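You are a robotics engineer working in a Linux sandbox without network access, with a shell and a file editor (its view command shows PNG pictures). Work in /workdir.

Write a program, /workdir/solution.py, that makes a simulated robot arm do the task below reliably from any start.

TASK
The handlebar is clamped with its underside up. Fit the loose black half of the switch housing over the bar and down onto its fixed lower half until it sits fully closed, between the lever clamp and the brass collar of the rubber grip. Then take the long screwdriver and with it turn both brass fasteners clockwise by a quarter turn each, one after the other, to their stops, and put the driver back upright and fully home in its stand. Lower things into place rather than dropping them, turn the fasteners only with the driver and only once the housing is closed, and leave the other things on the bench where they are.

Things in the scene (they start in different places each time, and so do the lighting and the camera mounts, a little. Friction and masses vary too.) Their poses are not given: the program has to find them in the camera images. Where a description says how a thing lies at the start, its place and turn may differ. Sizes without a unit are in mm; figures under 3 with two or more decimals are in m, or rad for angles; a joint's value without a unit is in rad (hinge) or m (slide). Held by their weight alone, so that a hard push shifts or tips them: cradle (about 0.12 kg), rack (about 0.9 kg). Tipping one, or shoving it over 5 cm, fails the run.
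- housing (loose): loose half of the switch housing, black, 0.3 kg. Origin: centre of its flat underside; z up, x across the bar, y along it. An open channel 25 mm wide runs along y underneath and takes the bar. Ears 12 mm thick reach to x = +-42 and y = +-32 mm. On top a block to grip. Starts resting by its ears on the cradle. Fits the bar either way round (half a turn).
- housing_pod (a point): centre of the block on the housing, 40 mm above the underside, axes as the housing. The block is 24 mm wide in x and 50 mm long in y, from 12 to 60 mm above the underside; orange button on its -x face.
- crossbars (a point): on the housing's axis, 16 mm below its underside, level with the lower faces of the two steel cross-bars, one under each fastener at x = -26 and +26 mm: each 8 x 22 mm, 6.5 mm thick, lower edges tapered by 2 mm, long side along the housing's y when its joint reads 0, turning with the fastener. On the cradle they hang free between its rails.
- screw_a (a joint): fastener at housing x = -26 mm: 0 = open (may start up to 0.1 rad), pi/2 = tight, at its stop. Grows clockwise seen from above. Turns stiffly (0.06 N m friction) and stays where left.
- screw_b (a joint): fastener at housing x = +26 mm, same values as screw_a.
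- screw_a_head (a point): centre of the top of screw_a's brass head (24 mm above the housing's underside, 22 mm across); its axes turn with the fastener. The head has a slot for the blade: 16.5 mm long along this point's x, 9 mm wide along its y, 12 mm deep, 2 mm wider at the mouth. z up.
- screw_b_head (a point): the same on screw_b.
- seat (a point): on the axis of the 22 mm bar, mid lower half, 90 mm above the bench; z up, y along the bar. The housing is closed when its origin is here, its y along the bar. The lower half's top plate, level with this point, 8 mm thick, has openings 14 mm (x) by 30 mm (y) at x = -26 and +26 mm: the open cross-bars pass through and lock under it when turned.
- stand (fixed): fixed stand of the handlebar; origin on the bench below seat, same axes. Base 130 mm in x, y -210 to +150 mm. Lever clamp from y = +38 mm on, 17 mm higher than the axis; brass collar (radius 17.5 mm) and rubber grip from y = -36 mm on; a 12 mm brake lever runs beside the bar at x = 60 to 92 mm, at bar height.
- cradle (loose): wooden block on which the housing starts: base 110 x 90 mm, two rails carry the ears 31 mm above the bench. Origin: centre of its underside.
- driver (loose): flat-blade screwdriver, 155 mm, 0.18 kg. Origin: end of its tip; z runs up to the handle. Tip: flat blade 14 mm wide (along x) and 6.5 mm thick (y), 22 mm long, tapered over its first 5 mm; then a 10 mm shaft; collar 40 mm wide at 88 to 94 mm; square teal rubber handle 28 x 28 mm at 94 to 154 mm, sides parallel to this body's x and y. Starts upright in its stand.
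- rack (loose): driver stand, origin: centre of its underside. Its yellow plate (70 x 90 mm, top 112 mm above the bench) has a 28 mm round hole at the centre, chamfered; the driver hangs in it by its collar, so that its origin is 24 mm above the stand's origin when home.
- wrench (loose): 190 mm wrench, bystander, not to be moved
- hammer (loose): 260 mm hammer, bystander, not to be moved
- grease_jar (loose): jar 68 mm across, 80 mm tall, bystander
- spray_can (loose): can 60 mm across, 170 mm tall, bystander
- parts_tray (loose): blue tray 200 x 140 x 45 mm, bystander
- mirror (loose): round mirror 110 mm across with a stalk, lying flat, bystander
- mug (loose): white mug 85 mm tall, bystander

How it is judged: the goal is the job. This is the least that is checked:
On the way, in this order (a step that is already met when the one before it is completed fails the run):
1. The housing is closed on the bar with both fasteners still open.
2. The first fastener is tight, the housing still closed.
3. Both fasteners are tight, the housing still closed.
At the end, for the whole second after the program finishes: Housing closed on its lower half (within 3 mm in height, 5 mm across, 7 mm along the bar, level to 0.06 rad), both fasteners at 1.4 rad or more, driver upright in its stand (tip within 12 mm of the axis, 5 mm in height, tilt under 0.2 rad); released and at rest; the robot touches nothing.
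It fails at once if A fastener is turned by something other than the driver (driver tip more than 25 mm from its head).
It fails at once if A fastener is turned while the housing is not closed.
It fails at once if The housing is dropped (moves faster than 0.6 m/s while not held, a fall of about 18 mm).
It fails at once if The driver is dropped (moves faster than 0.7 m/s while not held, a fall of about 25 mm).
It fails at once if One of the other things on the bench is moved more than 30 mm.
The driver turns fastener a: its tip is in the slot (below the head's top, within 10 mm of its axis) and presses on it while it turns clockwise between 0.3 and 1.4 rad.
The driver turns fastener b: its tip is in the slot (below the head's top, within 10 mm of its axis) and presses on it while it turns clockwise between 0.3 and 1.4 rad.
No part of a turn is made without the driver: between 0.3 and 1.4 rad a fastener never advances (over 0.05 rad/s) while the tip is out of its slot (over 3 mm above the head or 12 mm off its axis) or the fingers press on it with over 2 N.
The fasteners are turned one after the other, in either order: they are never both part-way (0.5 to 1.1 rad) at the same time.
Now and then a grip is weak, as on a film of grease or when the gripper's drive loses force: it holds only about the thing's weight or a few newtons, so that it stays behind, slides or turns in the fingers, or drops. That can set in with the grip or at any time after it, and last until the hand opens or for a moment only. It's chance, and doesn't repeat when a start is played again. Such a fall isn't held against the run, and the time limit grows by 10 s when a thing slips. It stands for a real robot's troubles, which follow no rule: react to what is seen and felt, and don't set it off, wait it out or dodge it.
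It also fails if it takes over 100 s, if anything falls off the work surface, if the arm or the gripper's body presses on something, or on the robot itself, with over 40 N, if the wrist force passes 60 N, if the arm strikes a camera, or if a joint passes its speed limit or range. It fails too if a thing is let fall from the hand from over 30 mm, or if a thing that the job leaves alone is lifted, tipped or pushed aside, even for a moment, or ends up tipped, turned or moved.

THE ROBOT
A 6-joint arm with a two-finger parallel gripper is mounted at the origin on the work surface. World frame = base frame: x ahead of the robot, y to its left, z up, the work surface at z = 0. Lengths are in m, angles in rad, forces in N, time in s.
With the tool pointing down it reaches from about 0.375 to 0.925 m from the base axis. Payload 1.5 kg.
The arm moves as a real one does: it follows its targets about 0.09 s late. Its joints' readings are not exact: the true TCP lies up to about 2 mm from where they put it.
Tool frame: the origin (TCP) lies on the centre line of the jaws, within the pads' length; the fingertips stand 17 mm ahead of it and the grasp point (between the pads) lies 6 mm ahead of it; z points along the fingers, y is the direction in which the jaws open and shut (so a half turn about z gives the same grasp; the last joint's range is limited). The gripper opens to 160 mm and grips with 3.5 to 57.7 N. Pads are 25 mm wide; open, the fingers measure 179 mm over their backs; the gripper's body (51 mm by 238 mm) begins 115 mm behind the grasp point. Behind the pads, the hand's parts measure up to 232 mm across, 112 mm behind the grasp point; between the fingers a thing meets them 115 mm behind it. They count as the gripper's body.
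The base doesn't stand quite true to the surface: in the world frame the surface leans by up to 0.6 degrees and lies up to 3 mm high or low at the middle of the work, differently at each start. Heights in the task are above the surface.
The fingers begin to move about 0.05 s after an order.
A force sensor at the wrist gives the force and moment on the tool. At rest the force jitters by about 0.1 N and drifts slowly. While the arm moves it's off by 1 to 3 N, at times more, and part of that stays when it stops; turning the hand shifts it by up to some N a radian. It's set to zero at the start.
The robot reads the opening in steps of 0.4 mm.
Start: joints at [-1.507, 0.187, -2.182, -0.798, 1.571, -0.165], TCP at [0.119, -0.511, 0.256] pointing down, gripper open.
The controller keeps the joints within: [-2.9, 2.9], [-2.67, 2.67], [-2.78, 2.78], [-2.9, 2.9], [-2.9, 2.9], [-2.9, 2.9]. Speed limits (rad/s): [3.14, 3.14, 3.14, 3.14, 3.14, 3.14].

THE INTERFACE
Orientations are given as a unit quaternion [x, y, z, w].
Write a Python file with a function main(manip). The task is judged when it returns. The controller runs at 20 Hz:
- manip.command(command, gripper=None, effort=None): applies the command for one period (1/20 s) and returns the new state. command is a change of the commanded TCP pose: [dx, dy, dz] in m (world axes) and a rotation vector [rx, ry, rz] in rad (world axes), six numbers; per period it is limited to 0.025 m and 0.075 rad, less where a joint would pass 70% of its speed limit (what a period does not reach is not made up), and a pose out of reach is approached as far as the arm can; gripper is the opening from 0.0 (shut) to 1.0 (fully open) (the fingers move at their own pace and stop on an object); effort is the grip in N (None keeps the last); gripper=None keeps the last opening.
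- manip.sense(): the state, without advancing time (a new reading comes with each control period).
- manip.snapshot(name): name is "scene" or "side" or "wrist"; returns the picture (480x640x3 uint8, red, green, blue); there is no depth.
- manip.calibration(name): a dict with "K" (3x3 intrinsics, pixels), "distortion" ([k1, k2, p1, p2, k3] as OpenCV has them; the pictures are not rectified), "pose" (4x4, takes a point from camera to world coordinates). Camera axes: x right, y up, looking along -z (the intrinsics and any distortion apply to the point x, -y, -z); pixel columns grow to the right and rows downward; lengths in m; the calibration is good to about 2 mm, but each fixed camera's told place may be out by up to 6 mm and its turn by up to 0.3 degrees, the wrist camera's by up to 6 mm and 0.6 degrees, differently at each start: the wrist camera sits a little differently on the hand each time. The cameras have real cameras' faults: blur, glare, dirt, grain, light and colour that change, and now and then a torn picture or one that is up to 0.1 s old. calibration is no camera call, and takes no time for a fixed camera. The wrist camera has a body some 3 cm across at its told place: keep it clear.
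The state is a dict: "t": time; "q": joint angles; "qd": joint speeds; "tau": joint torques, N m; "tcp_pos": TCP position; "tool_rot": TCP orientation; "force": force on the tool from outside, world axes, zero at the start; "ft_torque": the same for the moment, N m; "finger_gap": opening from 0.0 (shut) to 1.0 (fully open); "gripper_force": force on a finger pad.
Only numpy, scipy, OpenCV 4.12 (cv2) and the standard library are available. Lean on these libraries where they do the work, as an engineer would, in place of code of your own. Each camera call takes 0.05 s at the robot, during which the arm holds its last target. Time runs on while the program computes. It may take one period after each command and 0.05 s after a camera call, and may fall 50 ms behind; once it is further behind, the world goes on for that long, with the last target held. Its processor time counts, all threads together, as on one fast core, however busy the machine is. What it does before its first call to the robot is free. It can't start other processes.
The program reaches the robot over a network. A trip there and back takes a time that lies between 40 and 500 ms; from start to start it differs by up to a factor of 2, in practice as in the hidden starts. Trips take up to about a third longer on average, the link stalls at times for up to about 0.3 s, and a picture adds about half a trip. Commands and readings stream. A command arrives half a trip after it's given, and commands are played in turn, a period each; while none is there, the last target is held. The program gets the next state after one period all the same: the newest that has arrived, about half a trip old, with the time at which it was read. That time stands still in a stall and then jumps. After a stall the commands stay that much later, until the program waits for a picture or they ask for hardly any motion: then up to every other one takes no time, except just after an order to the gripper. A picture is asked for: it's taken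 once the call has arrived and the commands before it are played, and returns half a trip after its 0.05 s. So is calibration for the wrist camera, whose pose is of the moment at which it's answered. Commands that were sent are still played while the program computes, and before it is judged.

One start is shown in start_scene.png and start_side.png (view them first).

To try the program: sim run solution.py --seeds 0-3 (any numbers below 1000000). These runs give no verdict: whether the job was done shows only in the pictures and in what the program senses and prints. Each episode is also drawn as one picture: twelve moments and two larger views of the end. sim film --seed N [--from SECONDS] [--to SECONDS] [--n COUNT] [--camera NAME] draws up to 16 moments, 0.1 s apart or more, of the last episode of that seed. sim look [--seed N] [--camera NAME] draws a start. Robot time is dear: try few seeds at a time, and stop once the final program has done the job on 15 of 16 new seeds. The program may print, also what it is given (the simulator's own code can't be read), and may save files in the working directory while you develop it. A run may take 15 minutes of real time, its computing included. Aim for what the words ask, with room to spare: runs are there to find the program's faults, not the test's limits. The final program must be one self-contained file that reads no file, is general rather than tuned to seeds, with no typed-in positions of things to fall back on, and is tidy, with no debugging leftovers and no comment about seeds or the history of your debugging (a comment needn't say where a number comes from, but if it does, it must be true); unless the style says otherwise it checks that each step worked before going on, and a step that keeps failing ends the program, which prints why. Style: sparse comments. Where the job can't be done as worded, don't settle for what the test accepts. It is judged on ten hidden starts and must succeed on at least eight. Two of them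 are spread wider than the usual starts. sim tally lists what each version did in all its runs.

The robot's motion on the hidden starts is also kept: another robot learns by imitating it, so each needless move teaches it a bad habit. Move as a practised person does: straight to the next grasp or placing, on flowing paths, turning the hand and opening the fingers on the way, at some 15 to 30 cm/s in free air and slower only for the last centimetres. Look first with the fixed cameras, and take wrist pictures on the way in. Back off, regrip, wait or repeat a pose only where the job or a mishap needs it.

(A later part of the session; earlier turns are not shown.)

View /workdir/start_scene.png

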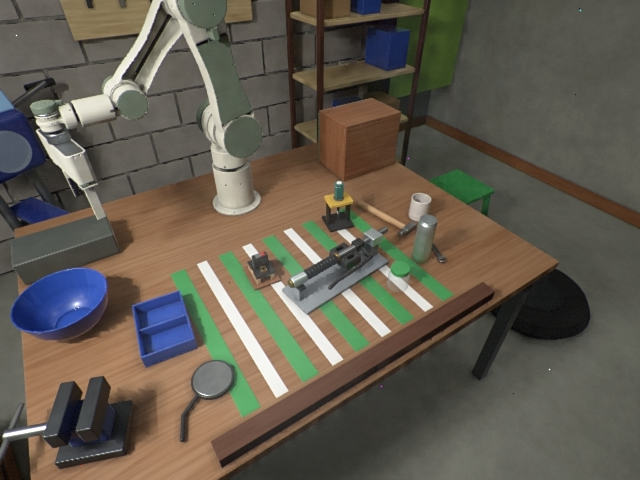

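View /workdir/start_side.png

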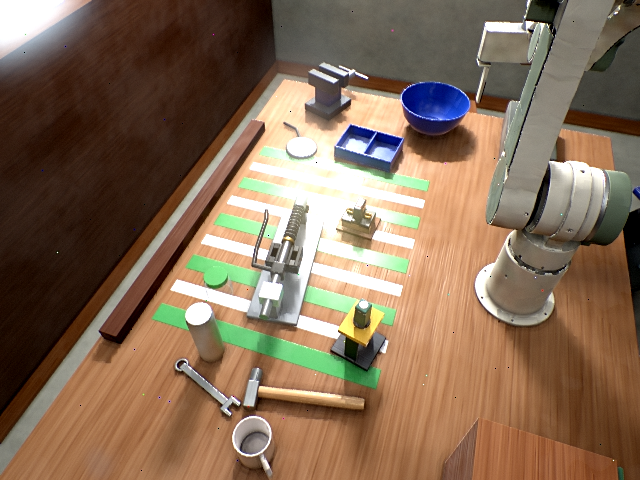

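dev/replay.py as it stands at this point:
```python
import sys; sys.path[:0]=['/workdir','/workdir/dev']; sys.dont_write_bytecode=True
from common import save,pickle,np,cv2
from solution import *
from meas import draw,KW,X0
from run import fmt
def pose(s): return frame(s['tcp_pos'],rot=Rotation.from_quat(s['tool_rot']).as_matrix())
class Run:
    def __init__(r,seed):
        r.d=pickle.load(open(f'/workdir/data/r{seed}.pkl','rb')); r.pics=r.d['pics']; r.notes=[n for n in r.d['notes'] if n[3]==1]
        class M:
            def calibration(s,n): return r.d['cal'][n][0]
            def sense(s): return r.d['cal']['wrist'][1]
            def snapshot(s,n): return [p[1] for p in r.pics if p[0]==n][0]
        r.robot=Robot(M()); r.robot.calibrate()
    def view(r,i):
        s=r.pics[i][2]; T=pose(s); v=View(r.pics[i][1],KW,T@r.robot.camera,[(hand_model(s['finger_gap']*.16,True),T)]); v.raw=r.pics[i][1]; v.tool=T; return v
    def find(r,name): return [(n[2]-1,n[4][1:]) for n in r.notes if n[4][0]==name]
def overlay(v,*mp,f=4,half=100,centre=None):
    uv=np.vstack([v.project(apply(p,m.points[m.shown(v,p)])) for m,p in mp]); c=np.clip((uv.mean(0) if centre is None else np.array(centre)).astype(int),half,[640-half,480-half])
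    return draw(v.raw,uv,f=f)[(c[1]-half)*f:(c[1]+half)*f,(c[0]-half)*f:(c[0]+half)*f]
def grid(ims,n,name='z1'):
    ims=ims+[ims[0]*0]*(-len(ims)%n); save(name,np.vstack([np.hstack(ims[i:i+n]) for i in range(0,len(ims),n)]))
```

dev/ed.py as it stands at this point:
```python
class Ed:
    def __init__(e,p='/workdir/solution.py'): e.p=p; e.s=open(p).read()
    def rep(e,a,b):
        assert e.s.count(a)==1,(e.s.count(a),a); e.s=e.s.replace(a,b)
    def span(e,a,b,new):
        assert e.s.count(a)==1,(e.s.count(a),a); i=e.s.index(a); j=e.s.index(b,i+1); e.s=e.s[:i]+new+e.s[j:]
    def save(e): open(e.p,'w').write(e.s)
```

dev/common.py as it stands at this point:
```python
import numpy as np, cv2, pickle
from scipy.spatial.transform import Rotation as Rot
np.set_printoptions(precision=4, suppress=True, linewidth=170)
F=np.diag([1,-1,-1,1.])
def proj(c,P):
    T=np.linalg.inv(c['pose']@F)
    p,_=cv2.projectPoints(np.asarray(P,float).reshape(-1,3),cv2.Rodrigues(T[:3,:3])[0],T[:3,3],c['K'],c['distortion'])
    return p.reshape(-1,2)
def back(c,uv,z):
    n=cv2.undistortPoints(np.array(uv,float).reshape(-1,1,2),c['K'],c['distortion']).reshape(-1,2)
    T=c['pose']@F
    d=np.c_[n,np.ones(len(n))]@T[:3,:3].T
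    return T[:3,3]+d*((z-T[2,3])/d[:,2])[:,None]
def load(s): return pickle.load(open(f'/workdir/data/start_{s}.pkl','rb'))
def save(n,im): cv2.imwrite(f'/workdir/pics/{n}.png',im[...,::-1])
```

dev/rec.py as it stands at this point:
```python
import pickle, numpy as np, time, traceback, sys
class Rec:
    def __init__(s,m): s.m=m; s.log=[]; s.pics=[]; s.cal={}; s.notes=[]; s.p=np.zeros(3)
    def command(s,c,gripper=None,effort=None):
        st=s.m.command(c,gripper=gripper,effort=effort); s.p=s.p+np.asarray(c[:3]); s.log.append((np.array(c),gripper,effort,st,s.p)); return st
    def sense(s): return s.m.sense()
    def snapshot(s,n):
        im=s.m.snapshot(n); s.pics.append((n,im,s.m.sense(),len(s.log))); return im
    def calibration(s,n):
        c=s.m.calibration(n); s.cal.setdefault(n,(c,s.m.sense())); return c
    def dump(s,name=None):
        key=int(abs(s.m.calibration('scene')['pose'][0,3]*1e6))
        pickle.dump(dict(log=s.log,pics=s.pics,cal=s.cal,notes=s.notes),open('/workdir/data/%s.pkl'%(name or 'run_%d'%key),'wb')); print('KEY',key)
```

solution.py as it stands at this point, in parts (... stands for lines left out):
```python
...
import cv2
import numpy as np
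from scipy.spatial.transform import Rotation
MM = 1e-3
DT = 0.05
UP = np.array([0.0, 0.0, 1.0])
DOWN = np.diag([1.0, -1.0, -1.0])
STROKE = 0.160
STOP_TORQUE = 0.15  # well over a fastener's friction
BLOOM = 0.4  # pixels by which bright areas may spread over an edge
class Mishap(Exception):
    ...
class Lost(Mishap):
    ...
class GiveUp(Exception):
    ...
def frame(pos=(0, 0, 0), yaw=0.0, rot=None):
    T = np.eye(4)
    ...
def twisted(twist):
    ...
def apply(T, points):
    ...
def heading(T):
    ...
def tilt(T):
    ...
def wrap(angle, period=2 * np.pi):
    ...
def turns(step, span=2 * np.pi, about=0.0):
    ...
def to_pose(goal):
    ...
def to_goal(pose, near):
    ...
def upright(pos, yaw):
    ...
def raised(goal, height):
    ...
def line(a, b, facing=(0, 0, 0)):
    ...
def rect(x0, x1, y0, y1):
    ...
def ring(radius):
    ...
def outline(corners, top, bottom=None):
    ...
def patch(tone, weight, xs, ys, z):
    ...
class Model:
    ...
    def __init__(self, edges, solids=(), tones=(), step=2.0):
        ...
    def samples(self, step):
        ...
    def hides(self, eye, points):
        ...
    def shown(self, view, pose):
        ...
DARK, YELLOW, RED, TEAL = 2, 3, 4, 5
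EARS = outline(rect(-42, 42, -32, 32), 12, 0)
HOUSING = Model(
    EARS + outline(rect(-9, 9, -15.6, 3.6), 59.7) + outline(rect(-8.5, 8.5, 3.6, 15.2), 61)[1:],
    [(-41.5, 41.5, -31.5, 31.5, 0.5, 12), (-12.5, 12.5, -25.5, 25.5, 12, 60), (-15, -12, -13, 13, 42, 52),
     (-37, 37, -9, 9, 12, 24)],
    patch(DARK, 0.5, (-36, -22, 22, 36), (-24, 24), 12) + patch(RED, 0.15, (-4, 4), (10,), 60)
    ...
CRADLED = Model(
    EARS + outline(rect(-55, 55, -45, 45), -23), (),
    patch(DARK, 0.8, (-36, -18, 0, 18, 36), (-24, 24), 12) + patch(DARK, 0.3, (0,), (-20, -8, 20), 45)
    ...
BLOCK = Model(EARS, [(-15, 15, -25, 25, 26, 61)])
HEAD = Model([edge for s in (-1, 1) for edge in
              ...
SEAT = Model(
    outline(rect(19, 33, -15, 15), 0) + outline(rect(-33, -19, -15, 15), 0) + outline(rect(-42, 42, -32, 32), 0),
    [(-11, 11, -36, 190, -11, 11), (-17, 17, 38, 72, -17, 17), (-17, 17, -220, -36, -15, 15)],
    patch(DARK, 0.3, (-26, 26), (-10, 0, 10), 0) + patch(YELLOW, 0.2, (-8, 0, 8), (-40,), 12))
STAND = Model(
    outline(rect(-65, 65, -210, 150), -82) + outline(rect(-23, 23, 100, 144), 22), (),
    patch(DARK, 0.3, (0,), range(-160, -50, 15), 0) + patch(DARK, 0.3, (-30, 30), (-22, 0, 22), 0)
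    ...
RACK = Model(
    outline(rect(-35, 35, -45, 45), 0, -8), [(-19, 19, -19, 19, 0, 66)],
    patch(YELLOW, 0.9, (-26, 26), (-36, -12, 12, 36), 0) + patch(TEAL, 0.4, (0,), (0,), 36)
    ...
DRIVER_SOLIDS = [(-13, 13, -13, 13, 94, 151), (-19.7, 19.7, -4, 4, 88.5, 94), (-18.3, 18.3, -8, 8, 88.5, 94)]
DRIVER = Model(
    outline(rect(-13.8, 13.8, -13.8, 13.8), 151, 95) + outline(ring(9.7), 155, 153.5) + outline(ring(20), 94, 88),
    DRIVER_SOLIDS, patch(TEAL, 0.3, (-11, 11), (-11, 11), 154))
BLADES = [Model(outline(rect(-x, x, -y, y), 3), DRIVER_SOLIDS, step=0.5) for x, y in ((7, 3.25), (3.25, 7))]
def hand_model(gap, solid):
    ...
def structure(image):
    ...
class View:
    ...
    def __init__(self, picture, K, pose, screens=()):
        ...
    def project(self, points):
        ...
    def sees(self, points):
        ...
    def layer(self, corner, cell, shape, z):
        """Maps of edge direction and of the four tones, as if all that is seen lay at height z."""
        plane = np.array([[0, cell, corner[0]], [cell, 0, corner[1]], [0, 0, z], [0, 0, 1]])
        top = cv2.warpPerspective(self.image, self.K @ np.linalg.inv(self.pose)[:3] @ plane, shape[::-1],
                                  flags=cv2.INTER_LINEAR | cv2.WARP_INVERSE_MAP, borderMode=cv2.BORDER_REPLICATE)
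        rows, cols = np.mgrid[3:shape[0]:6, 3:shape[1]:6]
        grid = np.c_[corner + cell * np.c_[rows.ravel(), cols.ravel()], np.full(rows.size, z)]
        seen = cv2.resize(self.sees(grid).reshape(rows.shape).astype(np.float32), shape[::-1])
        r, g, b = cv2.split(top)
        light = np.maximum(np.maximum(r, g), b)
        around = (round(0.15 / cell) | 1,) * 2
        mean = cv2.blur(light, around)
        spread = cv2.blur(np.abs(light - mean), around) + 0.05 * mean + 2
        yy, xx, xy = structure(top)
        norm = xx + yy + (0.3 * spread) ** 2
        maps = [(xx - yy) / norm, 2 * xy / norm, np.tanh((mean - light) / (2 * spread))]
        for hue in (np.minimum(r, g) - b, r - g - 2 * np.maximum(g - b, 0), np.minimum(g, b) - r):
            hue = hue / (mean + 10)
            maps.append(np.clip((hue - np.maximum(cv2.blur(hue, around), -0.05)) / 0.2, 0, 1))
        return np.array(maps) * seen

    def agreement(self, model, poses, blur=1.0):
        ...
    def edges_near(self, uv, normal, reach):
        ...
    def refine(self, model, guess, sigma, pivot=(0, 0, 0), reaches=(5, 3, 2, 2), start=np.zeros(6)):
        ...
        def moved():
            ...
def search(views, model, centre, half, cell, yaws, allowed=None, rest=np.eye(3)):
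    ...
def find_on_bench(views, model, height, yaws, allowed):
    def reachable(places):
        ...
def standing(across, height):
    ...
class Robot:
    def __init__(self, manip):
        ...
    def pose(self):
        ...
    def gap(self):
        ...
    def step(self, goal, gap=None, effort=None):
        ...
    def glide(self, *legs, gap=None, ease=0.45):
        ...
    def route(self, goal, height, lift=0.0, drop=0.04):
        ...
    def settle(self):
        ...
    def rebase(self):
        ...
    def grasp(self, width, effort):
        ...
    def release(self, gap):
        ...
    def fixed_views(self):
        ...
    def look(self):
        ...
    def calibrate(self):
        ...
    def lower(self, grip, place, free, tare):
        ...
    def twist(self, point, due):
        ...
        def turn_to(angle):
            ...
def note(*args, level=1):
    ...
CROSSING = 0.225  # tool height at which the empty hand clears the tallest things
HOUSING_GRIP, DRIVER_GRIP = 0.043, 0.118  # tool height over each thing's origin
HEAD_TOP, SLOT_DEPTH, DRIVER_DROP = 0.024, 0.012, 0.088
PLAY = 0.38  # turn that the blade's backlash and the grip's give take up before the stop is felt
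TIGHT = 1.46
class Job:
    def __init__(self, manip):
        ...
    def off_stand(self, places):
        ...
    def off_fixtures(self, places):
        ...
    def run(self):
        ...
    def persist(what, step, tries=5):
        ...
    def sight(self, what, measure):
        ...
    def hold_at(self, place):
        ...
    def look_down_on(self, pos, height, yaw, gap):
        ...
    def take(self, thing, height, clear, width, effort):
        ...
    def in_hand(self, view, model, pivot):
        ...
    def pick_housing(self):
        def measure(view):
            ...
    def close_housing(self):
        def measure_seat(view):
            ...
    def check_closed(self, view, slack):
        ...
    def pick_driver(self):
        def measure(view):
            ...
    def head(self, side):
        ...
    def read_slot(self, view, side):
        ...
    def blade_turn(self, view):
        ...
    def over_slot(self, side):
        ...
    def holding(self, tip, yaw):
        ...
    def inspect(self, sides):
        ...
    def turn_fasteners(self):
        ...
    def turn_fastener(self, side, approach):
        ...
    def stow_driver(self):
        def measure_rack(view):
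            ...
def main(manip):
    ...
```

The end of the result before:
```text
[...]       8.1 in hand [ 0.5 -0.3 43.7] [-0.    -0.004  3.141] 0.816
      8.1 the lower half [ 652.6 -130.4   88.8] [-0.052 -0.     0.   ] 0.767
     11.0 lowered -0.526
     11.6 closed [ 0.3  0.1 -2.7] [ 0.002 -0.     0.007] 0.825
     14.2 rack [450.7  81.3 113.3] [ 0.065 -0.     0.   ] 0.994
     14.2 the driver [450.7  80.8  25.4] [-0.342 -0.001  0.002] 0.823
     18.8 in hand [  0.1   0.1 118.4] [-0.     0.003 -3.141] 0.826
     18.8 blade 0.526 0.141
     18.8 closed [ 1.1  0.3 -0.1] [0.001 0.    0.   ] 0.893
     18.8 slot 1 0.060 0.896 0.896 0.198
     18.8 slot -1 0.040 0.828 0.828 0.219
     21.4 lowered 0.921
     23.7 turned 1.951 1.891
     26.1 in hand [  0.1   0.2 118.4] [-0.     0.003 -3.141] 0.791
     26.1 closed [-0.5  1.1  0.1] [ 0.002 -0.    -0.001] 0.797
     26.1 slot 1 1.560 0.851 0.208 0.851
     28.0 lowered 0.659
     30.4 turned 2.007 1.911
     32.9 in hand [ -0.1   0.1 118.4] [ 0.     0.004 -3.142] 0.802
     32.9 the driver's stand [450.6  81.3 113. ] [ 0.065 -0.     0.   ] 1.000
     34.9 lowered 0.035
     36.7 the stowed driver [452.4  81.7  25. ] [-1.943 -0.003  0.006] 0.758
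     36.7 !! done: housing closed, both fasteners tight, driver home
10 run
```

```bash
cd /workdir/dev; cat > slips.py <<'E'
import pickle,glob,numpy as np,sys
for f in sorted(glob.glob('/workdir/data/r[0-9]*.pkl'),key=lambda s:int(s[15:-4])):
    if len(sys.argv)>1 and int(f[15:-4])<int(sys.argv[1]): continue
    d=pickle.load(open(f,'rb')); out=[];cur=None
    for c,g,e,s,p in d['log']:
        if g==0: cur=[]; out.append(cur)
        elif g is not None: cur=None
        if cur is not None and (cur or s['gripper_force']>1): cur.append((s['gripper_force'],s['finger_gap']*160))
    print(f[14:],*['F %.1f-%.1f gap %.1f-%.1f |'%(np.min(np.array(o)[2:,0]),np.max(np.array(o)[2:,0]),np.min(np.array(o)[2:,1]),np.max(np.array(o)[2:,1])) for o in out if len(o)>3])
E
python3 slips.py
cat > t8.py <<'E'
from replay import *
PLATE=Model(outline(rect(-35,35,-45,45),0,-8),[(-19,19,-19,19,0,66)],patch(YELLOW,0.15,(-28,28),(-38,-12,12,38),0))
o=[]
for s in [0,1,2,3,4,5,6,7,8,10,11,12,13,14,15,16,17]:
    r=Run(s); i,(rk,sh)=r.find('rack')[0]; v=r.view(i)
    g,sc=search([v],PLATE,np.r_[rk[:2,3]+[.008,-.01],.112],0.03,1.5e-3,turns(0.06,np.pi)); f,s2=v.refine(PLATE,g,standing(5e-3,3e-3))
    g2,sc2=search([v],PLATE,np.r_[rk[:2,3],.112],0.03,1.5e-3,turns(0.06,np.pi),lambda p:np.linalg.norm(p-f[:2,3],axis=-1)>0.005)
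    print(s,fmt(rk),'%.2f'%sh,'|',fmt(f),'%.2f %.2f %.2f'%(s2,sc,sc2))
    if s in(8,11): o+=[overlay(v,(RACK,rk),f=3,half=130),overlay(v,(RACK,f),f=3,half=130)]
grid(o,2)
E
python3 t8.py
```

View /workdir/pics/z1.png

```text
r0.pkl F 34.9-34.9 gap 49.9-49.9 | F 44.9-45.0 gap 27.8-27.8 |
r1.pkl F 35.0-35.0 gap 49.9-49.9 | F 45.0-45.0 gap 27.8-27.8 |
r2.pkl F 34.9-34.9 gap 49.9-49.9 | F 44.9-45.0 gap 27.8-27.8 |
r3.pkl F 34.9-34.9 gap 49.9-49.9 | F 44.9-44.9 gap 27.8-27.8 |
r4.pkl F 35.0-35.0 gap 49.9-49.9 | F 45.0-45.1 gap 27.8-27.8 |
r5.pkl F 34.9-34.9 gap 49.9-49.9 | F 44.9-44.9 gap 27.8-27.8 |
r6.pkl F 35.0-35.0 gap 49.9-49.9 | F 44.9-45.0 gap 27.8-27.8 |
r7.pkl F 34.9-35.0 gap 49.9-49.9 | F 44.9-45.0 gap 27.8-27.8 |
r8.pkl F 35.0-35.0 gap 49.9-49.9 | F 45.0-45.1 gap 27.8-27.8 |
r10.pkl F 35.0-35.0 gap 49.9-49.9 | F 44.9-45.0 gap 27.8-27.8 |
r12.pkl F 35.0-35.0 gap 49.9-49.9 | F 45.0-45.0 gap 27.8-27.8 |
r13.pkl F 35.0-35.0 gap 49.9-49.9 | F 45.0-45.1 gap 27.8-27.8 |
r14.pkl F 35.0-35.0 gap 49.9-49.9 | F 45.0-45.1 gap 27.8-27.8 |
r15.pkl F 34.9-34.9 gap 49.9-49.9 | F 44.8-44.9 gap 27.8-27.8 |
r16.pkl F 35.0-35.0 gap 49.9-49.9 | F 45.0-45.1 gap 27.8-27.8 |
r17.pkl F 34.9-35.0 gap 49.9-49.9 | F 44.9-45.0 gap 27.8-27.8 |
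0 [ 463.6 -219.3  113. ] [-0.295 -0.001  0.   ] 0.96 | [ 463.6 -219.3  113. ] [-0.295 -0.     0.   ] 0.96 0.99 0.68
1 [ 500.5 -217.8  111.5] [ 0.025 -0.     0.   ] 1.00 | [ 500.5 -217.8  111.4] [ 0.025 -0.     0.   ] 1.00 1.00 0.75
2 [ 527.8 -166.1  108.6] [-0.207 -0.     0.   ] 0.96 | [ 527.8 -166.1  108.6] [-0.207 -0.     0.   ] 0.96 0.96 0.63
3 [ 400.6 -305.3  105.8] [0.012 0.    0.   ] 1.00 | [ 400.6 -305.3  105.8] [0.012 0.    0.   ] 1.00 0.88 0.72
4 [416.8 262.5 114.6] [-0.196 -0.    -0.   ] 0.99 | [416.8 262.5 114.6] [-0.196 -0.    -0.   ] 0.99 1.05 0.67
5 [389.  332.7 110.7] [-0.157  0.     0.   ] 0.98 | [389.  332.7 110.7] [-0.157  0.     0.   ] 0.98 1.04 0.61
6 [516.1 277.7 114.4] [ 0.213 -0.     0.   ] 1.00 | [516.1 277.7 114.4] [ 0.213 -0.     0.   ] 1.00 0.96 0.60
7 [352.7 349.7 113.5] [ 0.148 -0.     0.   ] 1.00 | [352.7 349.7 113.5] [ 0.148 -0.     0.   ] 1.00 0.99 0.63
8 [575.1 240.2 111.4] [ 0.005  0.    -0.   ] 0.66 | [566.4 240.1 111.3] [ 0.005 -0.    -0.   ] 1.00 1.06 0.71
10 [461.  228.9 114. ] [-0.034  0.     0.   ] 1.00 | [460.9 228.9 113.8] [-0.034  0.     0.   ] 1.00 1.02 0.71
Traceback (most recent call last):
  File "/workdir/dev/t8.py", line 5, in <module>
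    r=Run(s); i,(rk,sh)=r.find('rack')[0]; v=r.view(i)
  File "/workdir/dev/replay.py", line 9, in __init__
    r.d=pickle.load(open(f'/workdir/data/r{seed}.pkl','rb')); r.pics=r.d['pics']; r.notes=[n for n in r.d['notes'] if n[3]==1]
                    ~~~~^^^^^^^^^^^^^^^^^^^^^^^^^^^^^^^^^^^
FileNotFoundError: [Errno 2] No such file or directory: '/workdir/data/r11.pkl'
```

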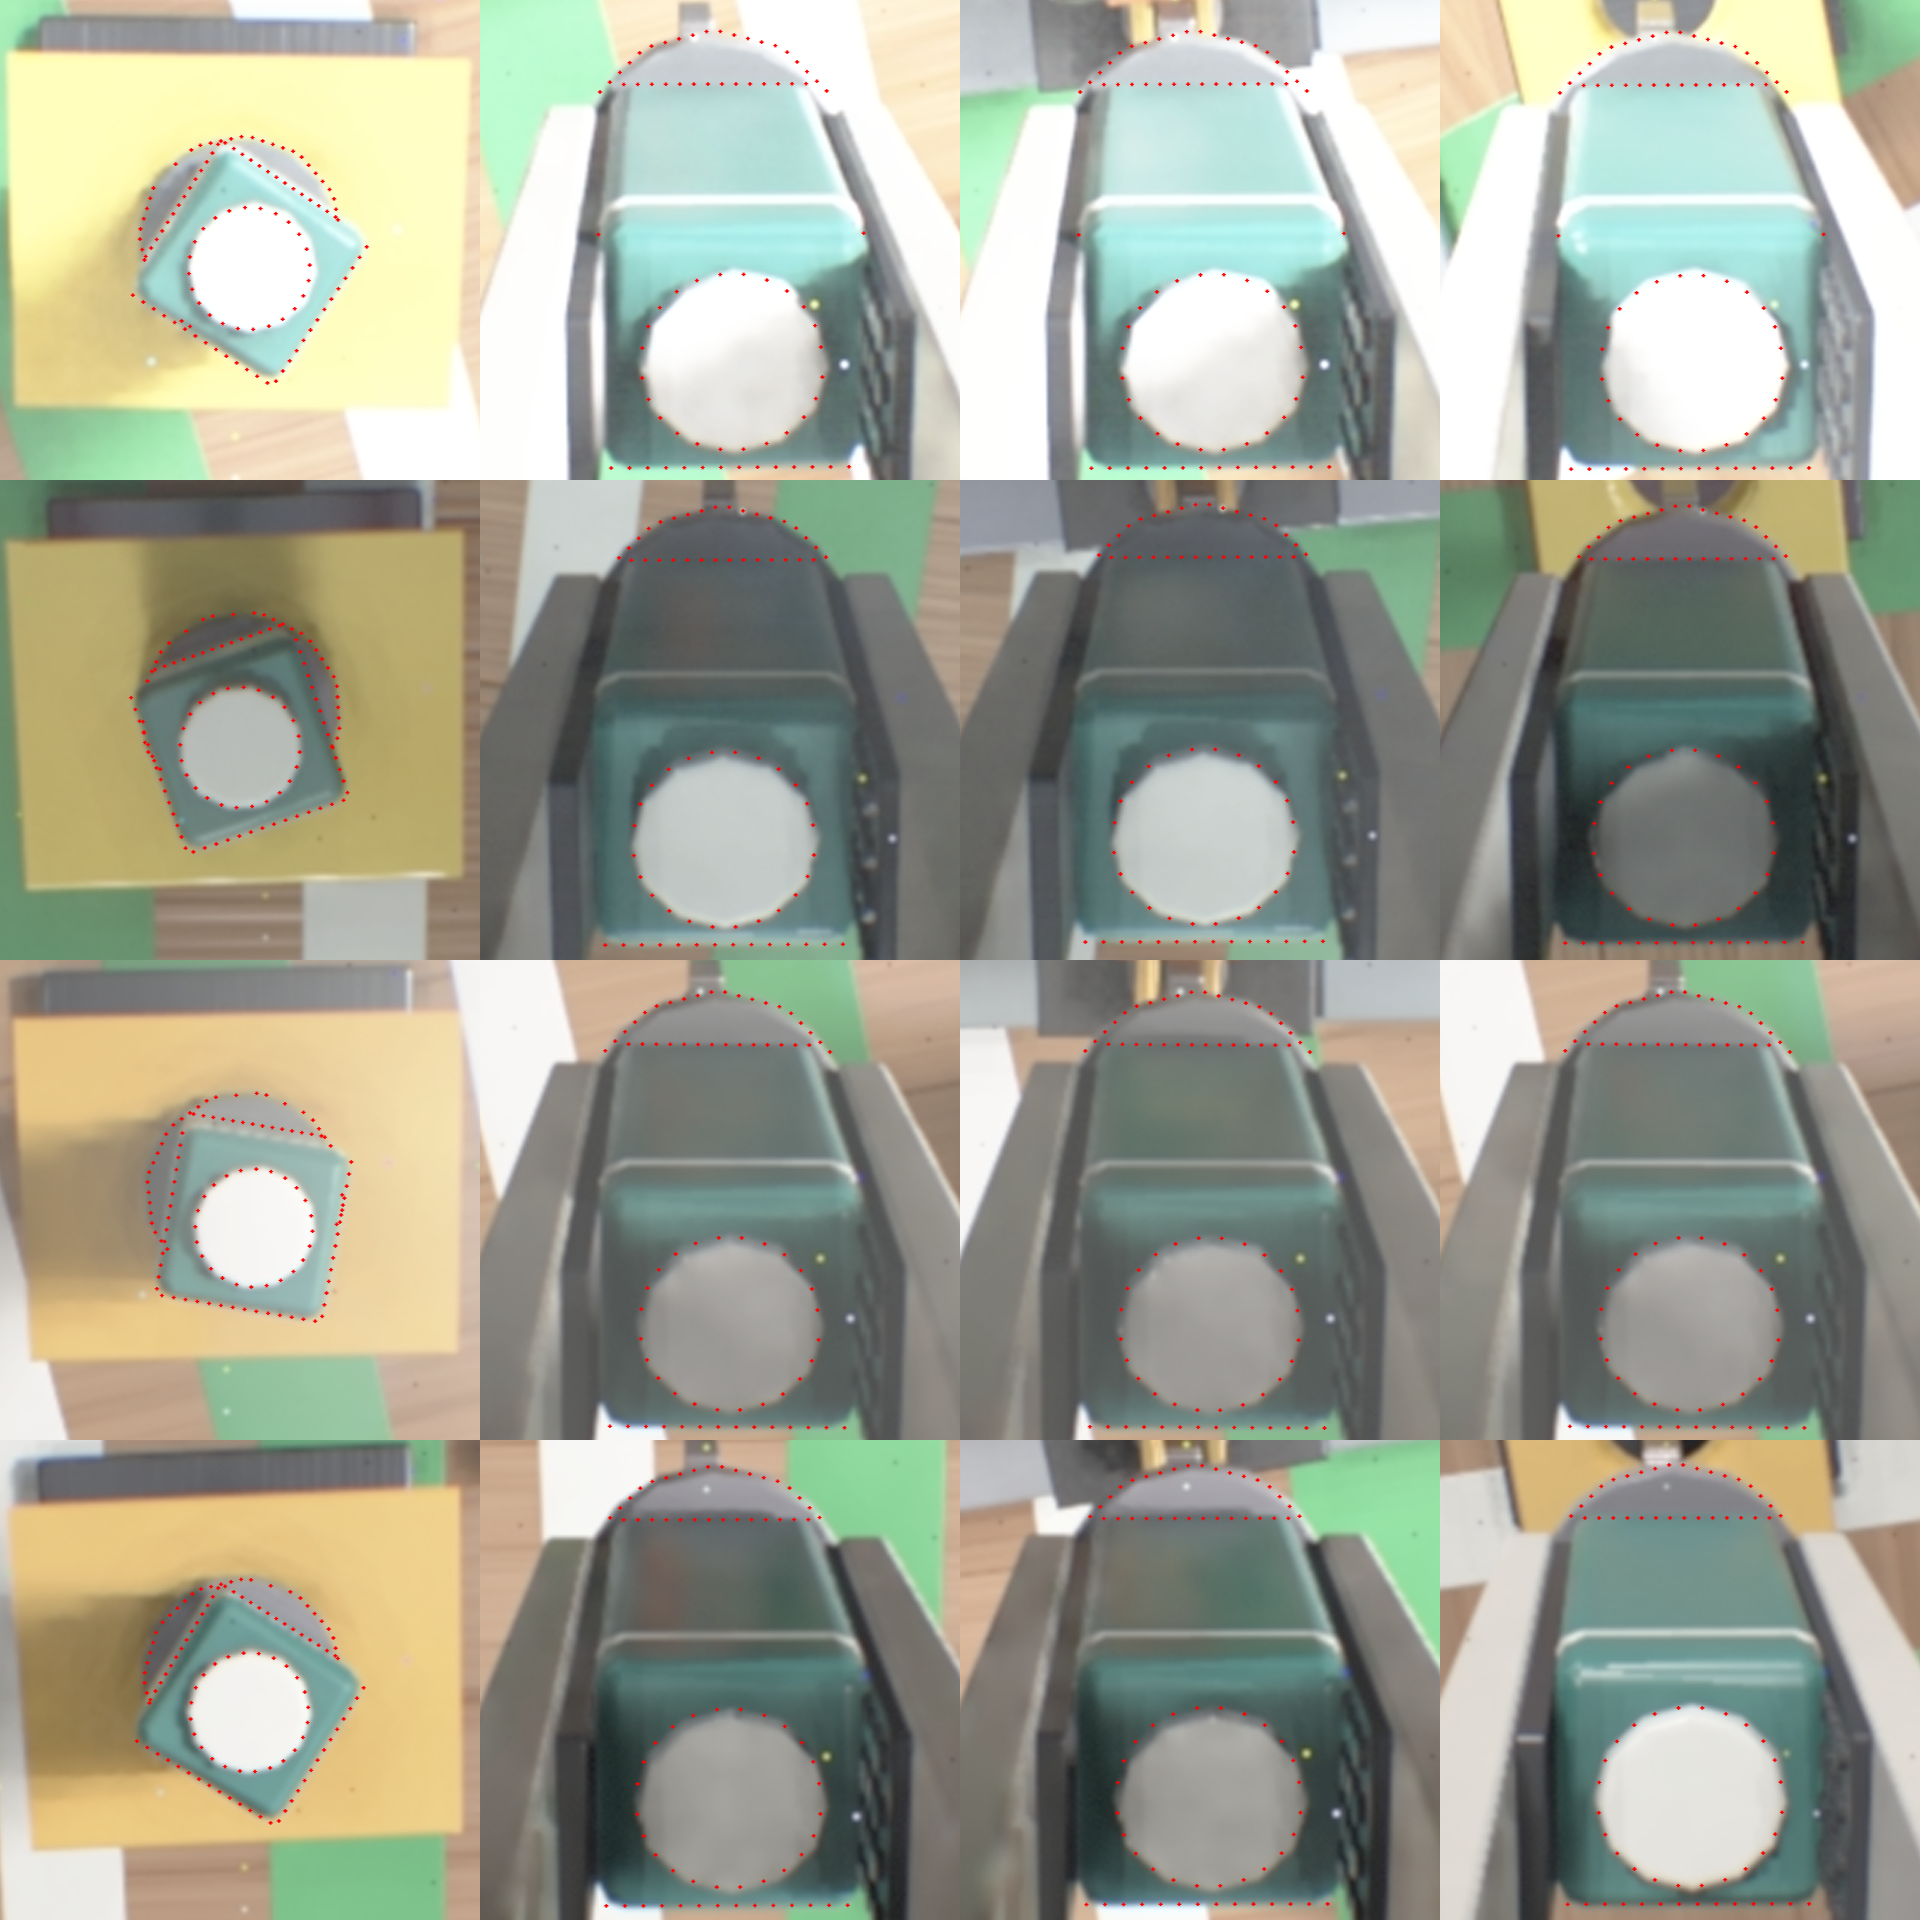

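```bash
cd /workdir/dev; python3 - <<'E'
from ed import Ed
e=Ed('/workdir/dev/rec.py')
e.rep("key=int(abs(s.m.calibration('scene')['pose'][0,3]*1e6))","key=int(abs(s.cal['scene'][0]['pose'][0,3]*1e6))"); e.save()
e=Ed()
e.rep("np.minimum(g, b) - r):","np.minimum(g, b) - r - 0.6 * np.abs(g - b)):")
e.save()
E
cat > t9.py <<'E'
from replay import *
from common import load
import time
CAN=Model(outline(ring(29),170)*2+outline(ring(30),120)+outline(ring(30),60))
def fv(d): return [View(cv2.undistort(d[n][1],d[n][0]['K'],d[n][0]['distortion']),d[n][0]['K'],d[n][0]['pose']*[1,-1,-1,1]) for n in('scene','side')]
ims=[]
for s in range(24):
    d=load(s); V=fv(d); j=Job.__new__(Job); C=np.array([.58,0,0])
    def two(model,z,yaws,al,rad):
        a=search(V,model,C+z*UP,(.32,.5),.006,yaws,al); b=search(V,model,C+z*UP,(.32,.5),.006,yaws,lambda p:al(p)&(np.linalg.norm(p-a[0][:2,3],axis=-1)>rad)); return a[0],'%s %5.2f %.2f/%.2f'%(a[0][:2,3].round(2),heading(a[0]),a[1],b[1])
    R=lambda p:np.abs(np.linalg.norm(p,axis=-1)-.63)<.3
    j.seat,a=two(STAND,.09,turns(.06),R,.04); j.rack,b=two(RACK,.112,turns(.2,np.pi),lambda p:R(p)&j.off_stand(p),.05); h,c=two(CRADLED,.031,turns(.2),lambda p:R(p)&j.off_fixtures(p),.05)
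    can,e=two(CAN,0,[0],lambda p:j.off_fixtures(p)&(np.linalg.norm(p,axis=-1)>.3),.05)
    u=V[0].project(can[:3,3]+.17*UP); im=cv2.undistort(d['scene'][1],d['scene'][0]['K'],d['scene'][0]['distortion']); cv2.circle(im,tuple(u.astype(int).tolist()),12,(255,0,255),1); ims.append(im[150:370,160:480])
    print(s,a,'|',b,'|',c,'|',e)
grid(ims,6)
E
python3 t9.py
```

View /workdir/pics/z1.png

```text
0 [ 0.64 -0.06] -0.20 1.21/0.75 | [ 0.45 -0.23]  1.43 1.28/0.79 | [0.51 0.37]  0.06 1.18/0.82 | [0.71 0.34]  0.00 0.35/0.25
1 [0.71 0.06]  0.16 1.06/0.66 | [ 0.5  -0.22]  0.03 1.62/0.80 | [0.52 0.19] -0.34 1.31/0.64 | [ 0.56 -0.31]  0.00 0.27/0.26
2 [0.71 0.01] -0.14 1.19/0.82 | [ 0.53 -0.16] -0.17 1.45/0.84 | [0.44 0.32] -0.14 1.48/0.71 | [0.74 0.35]  0.00 0.30/0.23
3 [ 0.6  -0.12]  0.04 1.18/0.63 | [ 0.4  -0.31]  0.03 1.12/0.83 | [0.5  0.11] -0.14 1.27/0.77 | [0.7  0.38]  0.00 0.29/0.25
4 [0.62 0.1 ]  0.10 1.26/0.60 | [0.41 0.26] -0.17 1.49/0.87 | [ 0.49 -0.21]  0.06 1.40/0.75 | [0.67 0.4 ]  0.00 0.32/0.29
5 [0.63 0.11] -0.08 1.11/0.62 | [0.39 0.32] -0.17 1.73/0.91 | [ 0.36 -0.31] -0.34 1.48/0.74 | [0.54 0.48]  0.00 0.29/0.27
6 [0.7  0.08] -0.02 0.92/0.65 | [0.51 0.28]  0.23 1.68/0.85 | [ 0.55 -0.23] -0.34 1.28/0.83 | [0.67 0.41]  0.00 0.26/0.23
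7 [0.56 0.07] -0.14 1.03/0.61 | [0.35 0.35]  0.03 1.62/0.84 | [ 0.54 -0.23]  0.06 0.87/0.78 | [0.74 0.27]  0.00 0.25/0.24
8 [0.72 0.04]  0.10 1.00/0.73 | [0.57 0.23]  0.03 1.65/0.78 | [ 0.48 -0.22]  0.26 1.10/0.73 | [0.59 0.36]  0.00 0.27/0.26
9 [ 0.66 -0.07]  0.10 1.12/0.59 | [0.42 0.16] -0.17 1.64/0.83 | [ 0.39 -0.24]  0.06 1.21/0.72 | [0.69 0.4 ]  0.00 0.37/0.26
10 [0.65 0.01] -0.08 1.16/0.62 | [0.46 0.23]  0.03 1.70/0.90 | [ 0.38 -0.25]  0.06 1.19/0.66 | [0.54 0.47]  0.00 0.28/0.27
11 [ 0.64 -0.1 ] -0.02 1.14/0.57 | [ 0.48 -0.36]  0.03 1.42/0.89 | [0.43 0.11] -0.74 1.31/0.64 | [0.68 0.47]  0.00 0.31/0.24
12 [ 0.57 -0.03] -0.14 1.17/0.63 | [ 0.38 -0.32]  0.03 1.46/0.89 | [0.36 0.26] -0.34 1.36/0.68 | [0.65 0.33]  0.00 0.28/0.25
13 [0.71 0.02] -0.08 1.11/0.74 | [0.52 0.29]  0.03 1.66/0.88 | [ 0.44 -0.19]  0.06 1.37/0.66 | [0.68 0.41]  0.00 0.44/0.24
14 [ 0.69 -0.06]  0.16 1.14/0.73 | [0.47 0.16] -0.17 1.38/0.91 | [ 0.52 -0.15]  0.06 1.48/0.71 | [0.67 0.34]  0.00 0.36/0.23
15 [0.6  0.07] -0.20 0.94/0.62 | [0.39 0.28]  0.23 1.59/0.87 | [ 0.43 -0.23] -0.54 1.29/0.77 | [0.69 0.38]  0.00 0.34/0.34
16 [ 0.6  -0.03]  0.16 1.04/0.71 | [0.42 0.14] -0.37 1.47/0.76 | [ 0.36 -0.29] -0.14 1.30/0.62 | [0.74 0.35]  0.00 0.41/0.34
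17 [ 0.65 -0.13] -0.02 1.11/0.72 | [0.45 0.08]  0.03 1.49/0.82 | [ 0.45 -0.23]  0.26 1.22/0.70 | [0.68 0.34]  0.00 0.30/0.27
18 [0.68 0.07] -0.20 1.12/0.58 | [0.48 0.22]  0.23 1.63/0.98 | [ 0.51 -0.15]  0.06 1.32/0.72 | [0.68 0.4 ]  0.00 0.35/0.24
19 [ 0.7  -0.03] -0.14 1.19/0.69 | [0.5  0.16]  0.03 1.51/0.89 | [ 0.5  -0.11]  0.06 1.39/0.81 | [0.54 0.49]  0.00 0.33/0.28
20 [ 0.67 -0.08] -0.14 1.17/0.67 | [0.47 0.17]  0.23 1.55/0.80 | [ 0.38 -0.26]  0.46 1.15/0.78 | [ 0.54 -0.27]  0.00 0.27/0.27
21 [ 0.59 -0.11] -0.02 1.05/0.64 | [ 0.45 -0.27]  0.03 1.64/0.84 | [0.47 0.15] -0.34 1.31/0.85 | [0.64 0.4 ]  0.00 0.29/0.23
22 [0.71 0.09] -0.14 1.09/0.76 | [ 0.48 -0.16]  0.23 1.78/1.01 | [0.56 0.2 ] -0.34 1.44/0.72 | [0.78 0.42]  0.00 0.37/0.24
23 [0.69 0.09] -0.14 1.18/0.73 | [ 0.49 -0.11]  0.03 1.05/0.85 | [0.42 0.26] -0.34 1.29/0.74 | [0.7 0.4]  0.00 0.38/0.26
```

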